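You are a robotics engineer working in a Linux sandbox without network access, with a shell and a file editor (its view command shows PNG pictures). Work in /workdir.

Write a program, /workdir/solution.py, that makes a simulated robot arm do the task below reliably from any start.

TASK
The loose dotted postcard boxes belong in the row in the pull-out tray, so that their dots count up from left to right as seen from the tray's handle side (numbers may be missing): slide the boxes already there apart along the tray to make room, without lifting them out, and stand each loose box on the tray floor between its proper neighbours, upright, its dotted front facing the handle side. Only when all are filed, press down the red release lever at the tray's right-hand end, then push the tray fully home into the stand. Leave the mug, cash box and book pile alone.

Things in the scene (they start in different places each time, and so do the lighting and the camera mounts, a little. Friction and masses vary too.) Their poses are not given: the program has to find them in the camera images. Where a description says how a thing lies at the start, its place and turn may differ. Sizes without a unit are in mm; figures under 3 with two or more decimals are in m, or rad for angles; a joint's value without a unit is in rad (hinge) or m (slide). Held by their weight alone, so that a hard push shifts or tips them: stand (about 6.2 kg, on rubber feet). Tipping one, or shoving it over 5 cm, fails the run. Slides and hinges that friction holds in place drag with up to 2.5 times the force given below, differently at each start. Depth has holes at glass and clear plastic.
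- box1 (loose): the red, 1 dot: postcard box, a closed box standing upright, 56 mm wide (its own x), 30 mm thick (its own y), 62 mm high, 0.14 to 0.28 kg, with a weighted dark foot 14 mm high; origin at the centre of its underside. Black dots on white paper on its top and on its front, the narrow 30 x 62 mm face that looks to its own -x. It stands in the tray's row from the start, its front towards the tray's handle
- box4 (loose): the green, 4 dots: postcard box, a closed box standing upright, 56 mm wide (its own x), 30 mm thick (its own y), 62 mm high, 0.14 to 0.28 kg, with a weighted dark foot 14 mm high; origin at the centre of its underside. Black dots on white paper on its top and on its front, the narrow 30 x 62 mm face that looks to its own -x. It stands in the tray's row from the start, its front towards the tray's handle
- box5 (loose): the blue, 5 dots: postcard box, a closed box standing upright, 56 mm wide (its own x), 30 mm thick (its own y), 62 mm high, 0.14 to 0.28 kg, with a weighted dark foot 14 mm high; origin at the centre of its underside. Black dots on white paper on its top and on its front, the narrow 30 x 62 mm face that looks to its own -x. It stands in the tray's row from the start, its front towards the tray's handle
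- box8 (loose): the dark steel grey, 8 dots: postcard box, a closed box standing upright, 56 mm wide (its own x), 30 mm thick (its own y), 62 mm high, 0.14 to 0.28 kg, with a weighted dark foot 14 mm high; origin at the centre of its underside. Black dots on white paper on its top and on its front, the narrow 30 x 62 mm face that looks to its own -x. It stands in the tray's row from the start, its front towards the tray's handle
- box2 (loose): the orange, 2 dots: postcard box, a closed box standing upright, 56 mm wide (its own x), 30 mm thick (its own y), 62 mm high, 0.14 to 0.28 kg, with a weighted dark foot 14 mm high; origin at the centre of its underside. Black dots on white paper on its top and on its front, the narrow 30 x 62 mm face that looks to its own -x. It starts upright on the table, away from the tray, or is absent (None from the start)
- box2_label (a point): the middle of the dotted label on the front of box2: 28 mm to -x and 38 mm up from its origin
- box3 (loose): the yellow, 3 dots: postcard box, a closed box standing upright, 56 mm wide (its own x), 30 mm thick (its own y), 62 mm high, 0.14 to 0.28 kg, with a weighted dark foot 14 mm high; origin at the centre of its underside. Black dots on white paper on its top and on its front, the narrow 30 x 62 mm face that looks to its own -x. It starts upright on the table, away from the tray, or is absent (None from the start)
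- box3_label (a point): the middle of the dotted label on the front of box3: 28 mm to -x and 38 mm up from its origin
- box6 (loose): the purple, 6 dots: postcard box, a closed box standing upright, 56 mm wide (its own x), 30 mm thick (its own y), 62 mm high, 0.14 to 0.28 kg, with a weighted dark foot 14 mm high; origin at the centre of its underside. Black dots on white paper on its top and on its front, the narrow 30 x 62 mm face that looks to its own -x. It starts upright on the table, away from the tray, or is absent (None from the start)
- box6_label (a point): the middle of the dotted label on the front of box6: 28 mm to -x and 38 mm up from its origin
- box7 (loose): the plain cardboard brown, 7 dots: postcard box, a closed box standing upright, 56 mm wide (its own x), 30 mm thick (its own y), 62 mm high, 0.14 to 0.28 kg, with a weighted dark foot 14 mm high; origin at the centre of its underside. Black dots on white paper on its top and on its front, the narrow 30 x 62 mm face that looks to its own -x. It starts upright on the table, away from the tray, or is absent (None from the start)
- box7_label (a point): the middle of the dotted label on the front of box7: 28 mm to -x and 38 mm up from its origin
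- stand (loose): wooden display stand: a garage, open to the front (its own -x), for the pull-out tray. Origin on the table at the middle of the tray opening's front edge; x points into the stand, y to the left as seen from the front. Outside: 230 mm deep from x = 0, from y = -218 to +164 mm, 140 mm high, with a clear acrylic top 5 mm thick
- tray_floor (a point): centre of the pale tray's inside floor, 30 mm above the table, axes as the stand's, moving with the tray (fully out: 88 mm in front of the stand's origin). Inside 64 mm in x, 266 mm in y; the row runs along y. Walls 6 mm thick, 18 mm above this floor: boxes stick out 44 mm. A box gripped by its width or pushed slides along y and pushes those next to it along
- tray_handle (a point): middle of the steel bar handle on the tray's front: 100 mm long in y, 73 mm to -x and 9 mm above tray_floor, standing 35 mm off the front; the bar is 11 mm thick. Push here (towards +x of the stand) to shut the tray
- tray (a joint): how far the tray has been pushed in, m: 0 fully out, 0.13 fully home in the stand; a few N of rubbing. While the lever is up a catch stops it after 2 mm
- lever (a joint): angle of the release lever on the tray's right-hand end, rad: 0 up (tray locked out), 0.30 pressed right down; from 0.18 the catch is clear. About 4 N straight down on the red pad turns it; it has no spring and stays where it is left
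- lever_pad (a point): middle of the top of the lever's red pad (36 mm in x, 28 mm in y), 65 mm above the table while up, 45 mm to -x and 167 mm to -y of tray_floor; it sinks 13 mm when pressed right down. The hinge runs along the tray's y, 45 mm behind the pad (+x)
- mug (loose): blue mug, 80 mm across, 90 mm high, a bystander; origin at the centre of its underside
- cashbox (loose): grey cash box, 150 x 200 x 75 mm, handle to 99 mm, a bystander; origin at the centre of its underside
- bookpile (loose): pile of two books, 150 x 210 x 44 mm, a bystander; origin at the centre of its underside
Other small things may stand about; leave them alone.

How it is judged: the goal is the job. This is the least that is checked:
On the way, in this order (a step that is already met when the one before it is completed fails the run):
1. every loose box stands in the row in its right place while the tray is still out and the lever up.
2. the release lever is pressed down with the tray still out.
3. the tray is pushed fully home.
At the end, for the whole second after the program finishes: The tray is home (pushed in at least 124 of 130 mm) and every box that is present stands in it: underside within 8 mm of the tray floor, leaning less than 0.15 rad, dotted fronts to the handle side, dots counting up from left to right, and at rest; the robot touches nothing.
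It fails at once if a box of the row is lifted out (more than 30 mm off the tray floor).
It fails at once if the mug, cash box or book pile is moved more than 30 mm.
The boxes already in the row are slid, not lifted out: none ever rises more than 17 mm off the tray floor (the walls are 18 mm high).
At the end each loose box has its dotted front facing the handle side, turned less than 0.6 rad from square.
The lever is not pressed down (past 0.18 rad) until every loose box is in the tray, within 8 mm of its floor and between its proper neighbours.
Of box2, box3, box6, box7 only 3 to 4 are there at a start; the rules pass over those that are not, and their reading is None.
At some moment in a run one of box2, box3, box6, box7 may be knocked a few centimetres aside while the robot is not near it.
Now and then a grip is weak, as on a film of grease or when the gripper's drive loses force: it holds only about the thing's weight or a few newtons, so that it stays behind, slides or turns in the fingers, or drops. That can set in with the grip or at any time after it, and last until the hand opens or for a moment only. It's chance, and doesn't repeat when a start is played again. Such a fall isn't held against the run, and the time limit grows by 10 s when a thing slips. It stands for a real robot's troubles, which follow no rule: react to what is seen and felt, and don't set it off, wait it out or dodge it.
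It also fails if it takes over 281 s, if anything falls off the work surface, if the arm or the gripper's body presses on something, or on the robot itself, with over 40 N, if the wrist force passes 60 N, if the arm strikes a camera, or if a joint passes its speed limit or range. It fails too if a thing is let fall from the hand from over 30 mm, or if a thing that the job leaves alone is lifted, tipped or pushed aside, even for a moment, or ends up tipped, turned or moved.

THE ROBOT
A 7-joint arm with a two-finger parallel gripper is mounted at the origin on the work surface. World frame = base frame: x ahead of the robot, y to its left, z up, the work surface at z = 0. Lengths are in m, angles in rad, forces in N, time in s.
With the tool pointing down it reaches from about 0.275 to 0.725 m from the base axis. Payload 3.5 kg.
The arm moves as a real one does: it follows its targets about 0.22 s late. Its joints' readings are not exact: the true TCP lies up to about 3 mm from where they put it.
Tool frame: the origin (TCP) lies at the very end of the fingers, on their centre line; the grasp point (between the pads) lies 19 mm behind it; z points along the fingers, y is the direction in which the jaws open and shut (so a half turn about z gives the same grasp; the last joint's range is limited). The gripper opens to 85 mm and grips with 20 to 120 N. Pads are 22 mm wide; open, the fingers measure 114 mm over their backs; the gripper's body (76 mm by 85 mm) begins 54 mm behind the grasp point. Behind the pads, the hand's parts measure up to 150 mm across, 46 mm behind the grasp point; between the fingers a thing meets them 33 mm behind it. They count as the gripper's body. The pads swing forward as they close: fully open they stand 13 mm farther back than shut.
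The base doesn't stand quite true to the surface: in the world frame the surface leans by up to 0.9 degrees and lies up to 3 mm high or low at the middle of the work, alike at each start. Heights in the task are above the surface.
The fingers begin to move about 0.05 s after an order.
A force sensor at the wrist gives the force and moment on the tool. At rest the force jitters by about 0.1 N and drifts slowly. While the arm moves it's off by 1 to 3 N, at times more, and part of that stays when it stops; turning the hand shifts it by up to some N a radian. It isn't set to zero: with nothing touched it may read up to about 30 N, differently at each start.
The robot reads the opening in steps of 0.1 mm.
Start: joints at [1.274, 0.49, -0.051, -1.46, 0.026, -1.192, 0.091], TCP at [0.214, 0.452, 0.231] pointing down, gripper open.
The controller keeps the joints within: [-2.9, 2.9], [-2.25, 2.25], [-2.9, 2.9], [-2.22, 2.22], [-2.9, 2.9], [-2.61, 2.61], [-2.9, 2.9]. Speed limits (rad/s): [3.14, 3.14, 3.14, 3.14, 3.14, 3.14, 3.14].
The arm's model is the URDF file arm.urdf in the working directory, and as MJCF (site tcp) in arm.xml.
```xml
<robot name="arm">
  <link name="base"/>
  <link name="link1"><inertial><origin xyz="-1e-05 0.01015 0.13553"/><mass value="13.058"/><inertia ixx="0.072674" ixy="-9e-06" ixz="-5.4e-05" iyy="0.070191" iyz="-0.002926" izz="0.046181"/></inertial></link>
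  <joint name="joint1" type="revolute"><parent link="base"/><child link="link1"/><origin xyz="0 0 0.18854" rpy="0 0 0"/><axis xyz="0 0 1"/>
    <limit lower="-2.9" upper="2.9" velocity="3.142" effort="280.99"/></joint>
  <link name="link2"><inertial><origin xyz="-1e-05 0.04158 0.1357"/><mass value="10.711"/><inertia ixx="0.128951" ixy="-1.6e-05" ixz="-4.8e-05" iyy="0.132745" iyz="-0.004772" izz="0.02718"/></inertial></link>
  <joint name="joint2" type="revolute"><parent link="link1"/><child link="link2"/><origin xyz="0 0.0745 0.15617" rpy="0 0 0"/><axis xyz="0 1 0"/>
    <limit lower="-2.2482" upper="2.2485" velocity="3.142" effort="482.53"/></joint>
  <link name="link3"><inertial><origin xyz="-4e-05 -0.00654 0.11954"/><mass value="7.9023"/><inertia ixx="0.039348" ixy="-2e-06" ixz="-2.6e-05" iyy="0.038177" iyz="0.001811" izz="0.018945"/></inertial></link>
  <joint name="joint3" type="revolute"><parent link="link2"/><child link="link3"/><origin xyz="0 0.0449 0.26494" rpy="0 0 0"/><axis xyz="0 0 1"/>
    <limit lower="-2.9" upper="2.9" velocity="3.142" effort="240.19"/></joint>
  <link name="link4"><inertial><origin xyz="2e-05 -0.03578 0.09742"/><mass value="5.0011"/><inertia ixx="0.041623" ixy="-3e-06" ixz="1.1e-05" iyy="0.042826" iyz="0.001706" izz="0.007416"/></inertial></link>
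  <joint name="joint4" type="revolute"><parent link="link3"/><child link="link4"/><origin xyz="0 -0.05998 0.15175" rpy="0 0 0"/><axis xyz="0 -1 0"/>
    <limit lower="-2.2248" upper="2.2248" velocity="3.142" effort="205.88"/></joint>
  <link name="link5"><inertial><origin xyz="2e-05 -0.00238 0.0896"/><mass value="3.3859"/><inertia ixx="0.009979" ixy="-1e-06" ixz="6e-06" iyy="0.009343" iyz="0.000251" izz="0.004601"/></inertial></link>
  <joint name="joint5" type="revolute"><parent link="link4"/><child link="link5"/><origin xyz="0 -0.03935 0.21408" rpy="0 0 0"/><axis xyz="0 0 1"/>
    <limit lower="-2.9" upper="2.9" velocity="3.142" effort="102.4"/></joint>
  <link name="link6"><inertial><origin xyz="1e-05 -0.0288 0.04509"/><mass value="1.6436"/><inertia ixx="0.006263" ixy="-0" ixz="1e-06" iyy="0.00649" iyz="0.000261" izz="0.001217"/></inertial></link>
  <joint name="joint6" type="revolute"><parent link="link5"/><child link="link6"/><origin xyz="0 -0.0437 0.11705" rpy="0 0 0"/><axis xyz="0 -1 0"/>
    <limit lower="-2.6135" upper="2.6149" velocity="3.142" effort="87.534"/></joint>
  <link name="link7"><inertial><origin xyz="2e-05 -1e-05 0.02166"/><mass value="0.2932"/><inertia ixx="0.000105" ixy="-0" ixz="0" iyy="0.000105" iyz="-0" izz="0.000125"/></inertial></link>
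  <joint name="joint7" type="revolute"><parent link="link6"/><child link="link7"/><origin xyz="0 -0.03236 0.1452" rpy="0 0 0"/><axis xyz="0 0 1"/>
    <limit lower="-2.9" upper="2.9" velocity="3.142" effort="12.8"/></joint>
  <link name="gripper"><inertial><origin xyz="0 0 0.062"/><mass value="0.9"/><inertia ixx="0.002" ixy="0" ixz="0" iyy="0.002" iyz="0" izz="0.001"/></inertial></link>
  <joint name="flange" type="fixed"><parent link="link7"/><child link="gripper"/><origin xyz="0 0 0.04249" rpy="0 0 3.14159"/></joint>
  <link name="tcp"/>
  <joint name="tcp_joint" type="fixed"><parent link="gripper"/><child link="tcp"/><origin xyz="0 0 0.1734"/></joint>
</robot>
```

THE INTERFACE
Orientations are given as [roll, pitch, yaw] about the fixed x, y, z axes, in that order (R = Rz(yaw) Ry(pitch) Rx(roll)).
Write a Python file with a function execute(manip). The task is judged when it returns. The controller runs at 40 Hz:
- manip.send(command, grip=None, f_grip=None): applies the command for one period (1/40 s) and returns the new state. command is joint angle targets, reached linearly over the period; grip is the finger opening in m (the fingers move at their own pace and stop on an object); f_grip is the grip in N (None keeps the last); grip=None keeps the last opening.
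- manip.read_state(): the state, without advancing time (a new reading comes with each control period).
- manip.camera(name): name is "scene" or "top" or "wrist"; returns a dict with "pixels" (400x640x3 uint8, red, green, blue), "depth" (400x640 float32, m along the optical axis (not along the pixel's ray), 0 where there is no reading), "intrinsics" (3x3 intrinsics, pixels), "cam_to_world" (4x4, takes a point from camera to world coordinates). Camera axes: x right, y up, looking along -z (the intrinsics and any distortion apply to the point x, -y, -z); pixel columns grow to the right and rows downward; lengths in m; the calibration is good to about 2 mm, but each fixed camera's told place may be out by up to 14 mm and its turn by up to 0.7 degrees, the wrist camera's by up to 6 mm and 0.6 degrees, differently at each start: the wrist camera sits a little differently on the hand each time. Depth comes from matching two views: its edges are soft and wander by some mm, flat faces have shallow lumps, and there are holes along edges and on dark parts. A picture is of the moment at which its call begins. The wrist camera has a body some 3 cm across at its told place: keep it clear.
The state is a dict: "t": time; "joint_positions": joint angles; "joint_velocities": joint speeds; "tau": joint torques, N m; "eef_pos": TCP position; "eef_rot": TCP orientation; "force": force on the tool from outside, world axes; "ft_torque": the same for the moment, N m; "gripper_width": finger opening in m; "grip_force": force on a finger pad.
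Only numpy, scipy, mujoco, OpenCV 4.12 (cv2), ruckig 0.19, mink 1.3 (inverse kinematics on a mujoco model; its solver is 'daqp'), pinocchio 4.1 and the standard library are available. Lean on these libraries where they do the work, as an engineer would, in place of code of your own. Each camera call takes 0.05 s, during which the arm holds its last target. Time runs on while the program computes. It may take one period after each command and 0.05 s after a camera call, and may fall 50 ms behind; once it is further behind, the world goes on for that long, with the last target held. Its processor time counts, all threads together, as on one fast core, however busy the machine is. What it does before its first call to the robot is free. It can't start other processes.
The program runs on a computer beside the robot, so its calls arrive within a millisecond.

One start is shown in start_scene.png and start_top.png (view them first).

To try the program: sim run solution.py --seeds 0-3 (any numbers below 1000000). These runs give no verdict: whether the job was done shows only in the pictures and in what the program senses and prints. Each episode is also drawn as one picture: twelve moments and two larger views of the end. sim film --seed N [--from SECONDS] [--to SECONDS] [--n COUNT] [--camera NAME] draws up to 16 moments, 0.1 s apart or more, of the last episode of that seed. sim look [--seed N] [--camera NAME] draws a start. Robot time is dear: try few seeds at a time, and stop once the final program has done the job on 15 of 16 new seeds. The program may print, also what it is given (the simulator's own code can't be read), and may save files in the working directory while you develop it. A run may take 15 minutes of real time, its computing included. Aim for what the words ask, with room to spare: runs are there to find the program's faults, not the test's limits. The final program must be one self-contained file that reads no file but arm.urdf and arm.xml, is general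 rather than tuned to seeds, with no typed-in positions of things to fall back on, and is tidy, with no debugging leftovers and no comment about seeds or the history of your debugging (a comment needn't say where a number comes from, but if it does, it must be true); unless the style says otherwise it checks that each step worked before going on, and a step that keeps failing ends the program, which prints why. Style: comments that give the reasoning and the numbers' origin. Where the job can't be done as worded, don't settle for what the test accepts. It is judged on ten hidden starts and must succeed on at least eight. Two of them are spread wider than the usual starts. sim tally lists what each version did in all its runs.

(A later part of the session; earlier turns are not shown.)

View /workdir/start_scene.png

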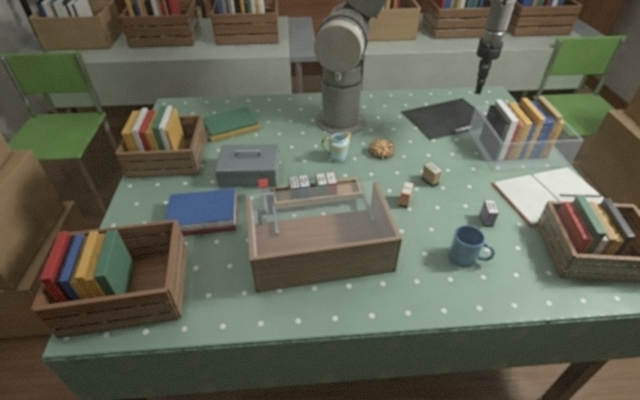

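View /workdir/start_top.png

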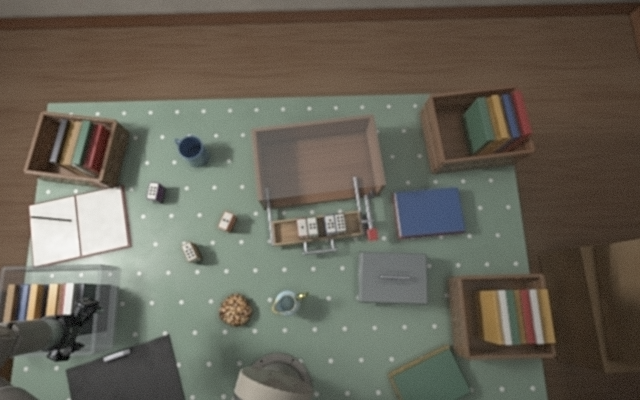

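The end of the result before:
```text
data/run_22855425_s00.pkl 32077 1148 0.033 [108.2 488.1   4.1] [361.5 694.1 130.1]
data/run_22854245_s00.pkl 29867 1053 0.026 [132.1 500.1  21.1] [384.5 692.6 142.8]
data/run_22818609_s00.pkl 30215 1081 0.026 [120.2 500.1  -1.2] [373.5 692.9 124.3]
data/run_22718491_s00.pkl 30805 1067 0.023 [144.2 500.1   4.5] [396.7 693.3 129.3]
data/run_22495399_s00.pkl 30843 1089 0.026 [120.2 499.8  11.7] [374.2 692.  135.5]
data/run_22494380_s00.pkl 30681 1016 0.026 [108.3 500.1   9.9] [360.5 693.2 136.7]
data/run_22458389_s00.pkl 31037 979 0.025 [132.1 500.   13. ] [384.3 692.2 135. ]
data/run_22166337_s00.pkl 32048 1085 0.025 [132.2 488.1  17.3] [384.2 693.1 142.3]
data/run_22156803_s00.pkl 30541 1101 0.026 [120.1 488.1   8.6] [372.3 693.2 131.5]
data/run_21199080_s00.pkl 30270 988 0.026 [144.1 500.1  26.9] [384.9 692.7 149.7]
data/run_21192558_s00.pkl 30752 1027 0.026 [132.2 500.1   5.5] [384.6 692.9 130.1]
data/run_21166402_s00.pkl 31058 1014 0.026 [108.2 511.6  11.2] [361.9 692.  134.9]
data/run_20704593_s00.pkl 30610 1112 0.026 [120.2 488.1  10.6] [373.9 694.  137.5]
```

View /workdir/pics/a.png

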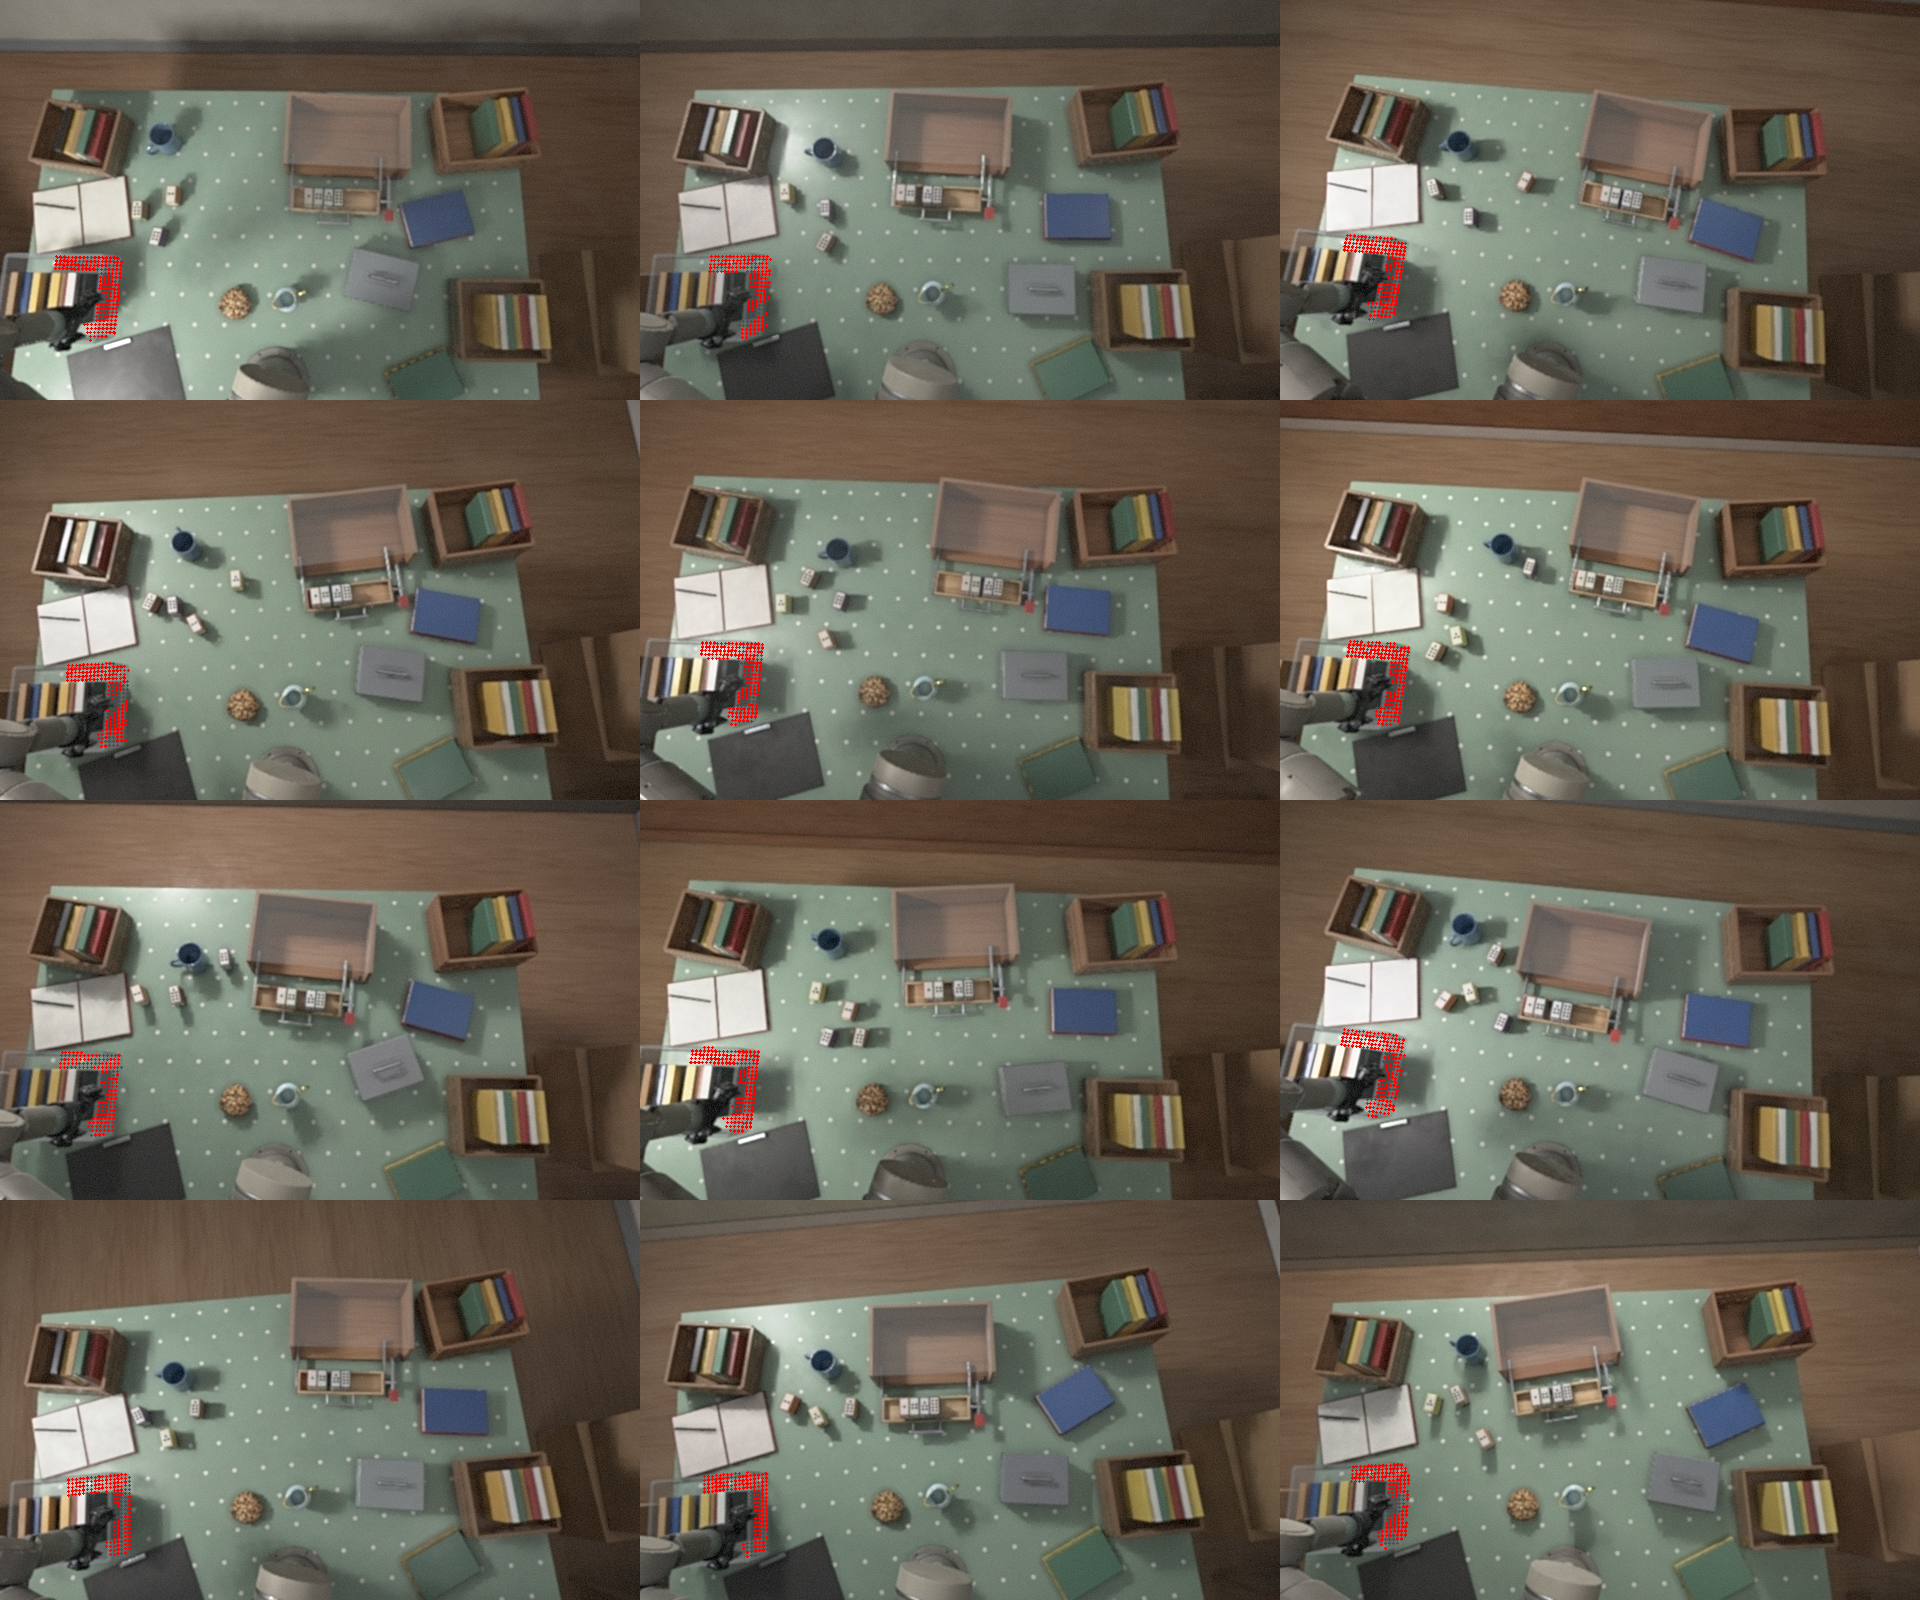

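```bash
cd /workdir && awk 'length>120{print FILENAME": "FNR": "length}' solution.py; python3 - <<'E'
import ast,re,collections
s=open('/workdir/solution.py').read();t=ast.parse(s)
cnt=collections.Counter(re.findall(r'[A-Za-z_]\w*',s))
for n in ast.walk(t):
    names=[]
    if isinstance(n,(ast.FunctionDef,ast.ClassDef)):names=[n.name]
    elif isinstance(n,ast.Name) and isinstance(n.ctx,ast.Store):names=[n.id]
    elif isinstance(n,ast.alias):names=[n.asname or n.name]
    elif isinstance(n,ast.Attribute) and isinstance(n.ctx,ast.Store):names=[n.attr]
    for x in names:
        if cnt[x]<2:print('unused',x)
for f in ast.walk(t):
    if isinstance(f,ast.FunctionDef):
        st={n.id for n in ast.walk(f) if isinstance(n,ast.Name) and isinstance(n.ctx,ast.Store)}|{a.arg for a in f.args.args}
        ld={n.id for n in ast.walk(f) if isinstance(n,ast.Name) and isinstance(n.ctx,ast.Load)}
        if st-ld-{'_','self'}:print(f.name,st-ld-{'_','self'})
E
time sim run solution.py --seeds 20-23
```

```text
unused execute
unused target_position
unused max_velocity
unused max_jerk
seed 20: ran (125.77 s, 1.89 s of it while the program computed)
  peaks (forces smoothed over 0.04 s; joint_speed as a share of its limit): {'wrist_N': 22.24, 'joint_speed': 0.54}
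  printed:
    [ 15.6 s] loose boxes: [2, 3, 6]
    [ 26.9 s] box 1 slid +80 mm
    [ 44.4 s] box 2 set in the row
    [ 63.8 s] box 3 set in the row
    [ 75.5 s] box 5 slid +48 mm
    [ 94.7 s] box 6 set in the row
    [ 96.7 s] all filed: [1, 2, 3, 4, 5, 6, 8]
    [108.0 s] lever down by 13.6 mm
    [124.4 s] tray home: 129.7 mm in
seed 21: ran (120.18 s, 2.66 s of it while the program computed)
  peaks (forces smoothed over 0.04 s; joint_speed as a share of its limit): {'wrist_N': 22.03, 'joint_speed': 0.54}
  printed:
    [ 12.0 s] loose boxes: [2, 3, 7]
    [ 23.8 s] box 4 slid -84 mm
    [ 43.9 s] box 2 set in the row
    [ 60.9 s] box 3 set in the row
    [ 71.8 s] box 8 slid -48 mm
    [ 89.8 s] box 7 set in the row
    [ 91.9 s] all filed: [1, 2, 3, 4, 5, 7, 8]
    [102.7 s] lever down by 13.4 mm
    [118.8 s] tray home: 130.0 mm in
seed 22: ran (157.0 s, 2.12 s of it while the program computed)
  peaks (forces smoothed over 0.04 s; joint_speed as a share of its limit): {'wrist_N': 21.75, 'joint_speed': 0.54}
  printed:
    [ 13.0 s] loose boxes: [2, 3, 6, 7]
    [ 24.4 s] box 4 slid -85 mm
    [ 43.5 s] box 2 set in the row
    [ 64.3 s] box 3 set in the row
    [ 75.4 s] box 8 slid -56 mm
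    [ 86.8 s] box 5 slid +26 mm
    [105.3 s] box 6 set in the row
    [126.3 s] box 7 set in the row
    [128.5 s] all filed: [1, 2, 3, 4, 5, 6, 7, 8]
    [139.4 s] lever down by 13.8 mm
    [155.7 s] tray home: 129.8 mm in
seed 23: ran (154.24 s, 2.22 s of it while the program computed)
  peaks (forces smoothed over 0.04 s; joint_speed as a share of its limit): {'wrist_N': 22.29, 'joint_speed': 0.54}
  printed:
    [ 12.4 s] loose boxes: [2, 3, 6, 7]
    [ 23.8 s] box 4 slid -85 mm
    [ 44.2 s] box 2 set in the row
    [ 61.5 s] box 3 set in the row
    [ 73.0 s] box 8 slid -47 mm
    [ 84.7 s] box 5 slid +35 mm
    [104.8 s] box 6 set in the row
    [122.8 s] box 7 set in the row
    [124.9 s] all filed: [1, 2, 3, 4, 5, 6, 7, 8]
    [136.3 s] lever down by 13.1 mm
    [152.9 s] tray home: 129.9 mm in
seed 20 drawn, picture: /workdir/pics/film_38_20.png
seed 21 drawn, picture: /workdir/pics/film_38_21.png
seed 22 drawn, picture: /workdir/pics/film_38_22.png
seed 23 drawn, picture: /workdir/pics/film_38_23.png
4 run

real	3m46.343s
user	0m0.026s
sys	0m0.008s
```

View /workdir/pics/film_38_22.png

```bash
cd /workdir && sim run solution.py --seeds 24-27; sim tally | tail -3
```

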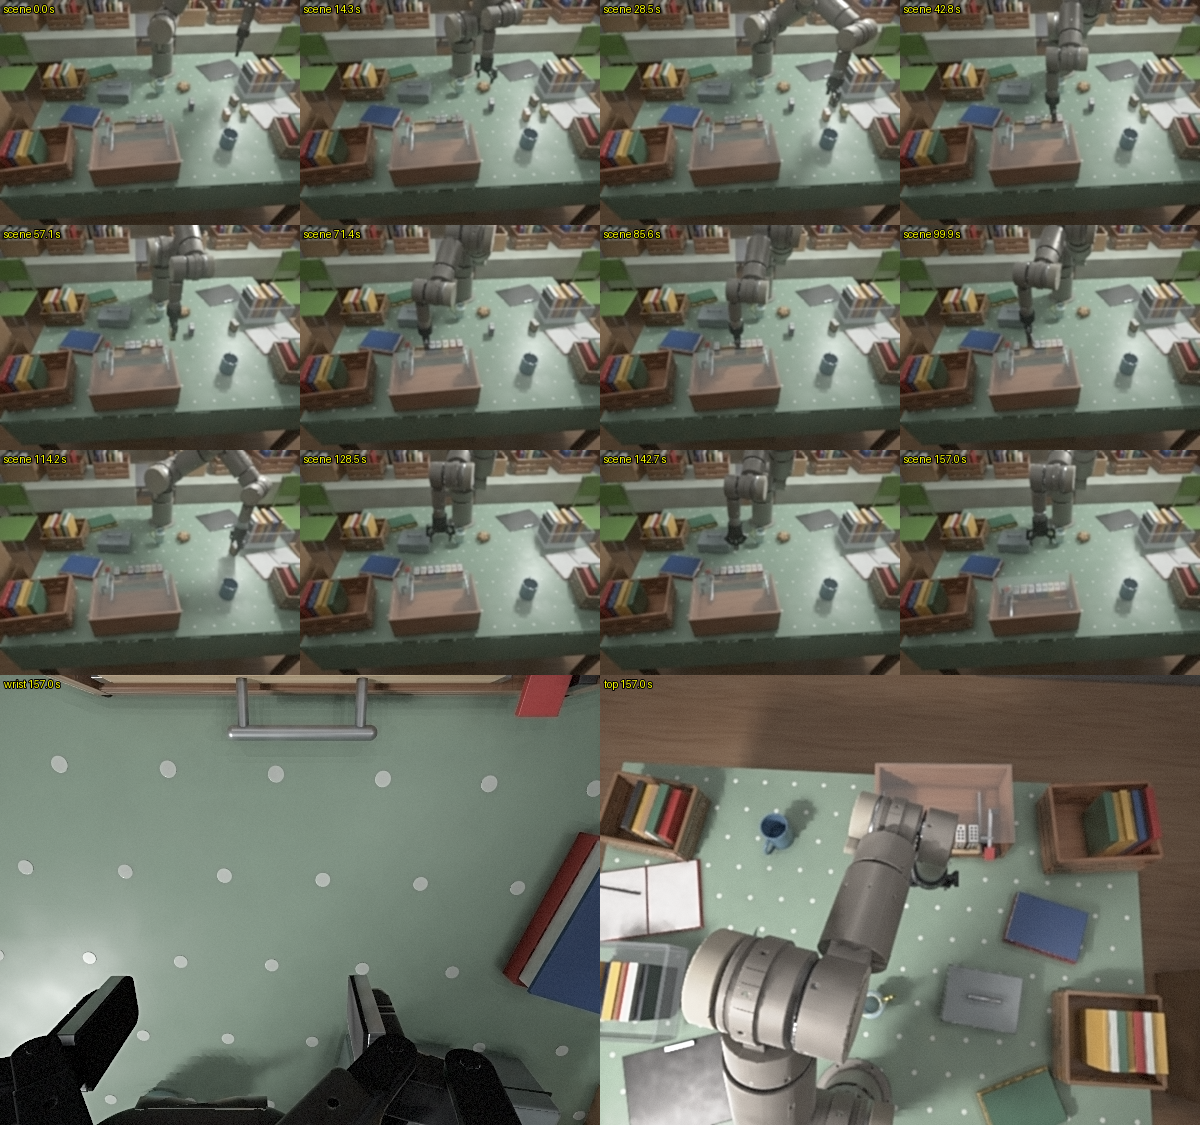

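```text
seed 24: ran (129.63 s, 2.16 s of it while the program computed)
  peaks (forces smoothed over 0.04 s; joint_speed as a share of its limit): {'wrist_N': 21.85, 'joint_speed': 0.54}
  printed:
    [ 13.9 s] loose boxes: [2, 3, 7]
    [ 25.3 s] box 4 slid -85 mm
    [ 46.0 s] box 2 set in the row
    [ 51.6 s] setback: box 3 has moved
    [ 67.2 s] box 3 set in the row
    [ 78.3 s] box 5 slid +49 mm
    [ 98.9 s] box 7 set in the row
    [100.8 s] all filed: [1, 2, 3, 4, 5, 7, 8]
    [111.9 s] lever down by 13.7 mm
    [128.3 s] tray home: 130.1 mm in
seed 25: ran (138.69 s, 2.27 s of it while the program computed)
  peaks (forces smoothed over 0.04 s; joint_speed as a share of its limit): {'wrist_N': 21.44, 'joint_speed': 0.54}
  printed:
    [ 22.0 s] loose boxes: [2, 3, 7]
    [ 31.2 s] box 4 slid -73 mm
    [ 41.7 s] box 1 slid +13 mm
    [ 60.9 s] box 2 set in the row
    [ 78.5 s] box 3 set in the row
    [ 90.4 s] box 5 slid +48 mm
    [107.9 s] box 7 set in the row
    [110.1 s] all filed: [1, 2, 3, 4, 5, 7, 8]
    [121.2 s] lever down by 13.8 mm
    [137.3 s] tray home: 129.2 mm in
seed 26: ran (132.11 s, 1.93 s of it while the program computed)
  peaks (forces smoothed over 0.04 s; joint_speed as a share of its limit): {'wrist_N': 22.74, 'joint_speed': 0.54}
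  printed:
    [  9.9 s] loose boxes: [3, 6, 7]
    [ 19.9 s] box 4 slid -48 mm
    [ 40.8 s] box 3 set in the row
    [ 51.9 s] box 5 slid +58 mm
    [ 62.6 s] box 8 slid -27 mm
    [ 83.2 s] box 6 set in the row
    [101.0 s] box 7 set in the row
    [102.9 s] all filed: [1, 3, 4, 5, 6, 7, 8]
    [114.4 s] lever down by 13.8 mm
    [130.8 s] tray home: 129.7 mm in
seed 27: ran (126.87 s, 1.84 s of it while the program computed)
  peaks (forces smoothed over 0.04 s; joint_speed as a share of its limit): {'wrist_N': 22.75, 'joint_speed': 0.54}
  printed:
    [ 10.7 s] loose boxes: [2, 3, 6]
    [ 21.8 s] box 4 slid -85 mm
    [ 42.7 s] box 2 set in the row
    [ 63.5 s] box 3 set in the row
    [ 74.4 s] box 8 slid -42 mm
    [ 96.3 s] box 6 set in the row
    [ 98.4 s] all filed: [1, 2, 3, 4, 5, 6, 8]
    [109.3 s] lever down by 13.5 mm
    [125.5 s] tray home: 130.0 mm in
seed 24 drawn, picture: /workdir/pics/film_42_24.png
seed 25 drawn, picture: /workdir/pics/film_42_25.png
seed 26 drawn, picture: /workdir/pics/film_42_26.png
seed 27 drawn, picture: /workdir/pics/film_42_27.png
4 run
version 9, dev/m_c.py: 1 runs, on seeds 4; peak wrist force 45 N, highest fall 0 mm, largest shift of a thing to be left alone 0 mm
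version 10, dev/m_d.py: 1 runs, on seeds 13; peak wrist force 22 N, highest fall 0 mm, largest shift of a thing to be left alone 0 mm
version 11, solution.py as it stands: 8 runs, on seeds 20-27; peak wrist force 23 N, highest fall 0 mm, largest shift of a thing to be left alone 0 mm
```

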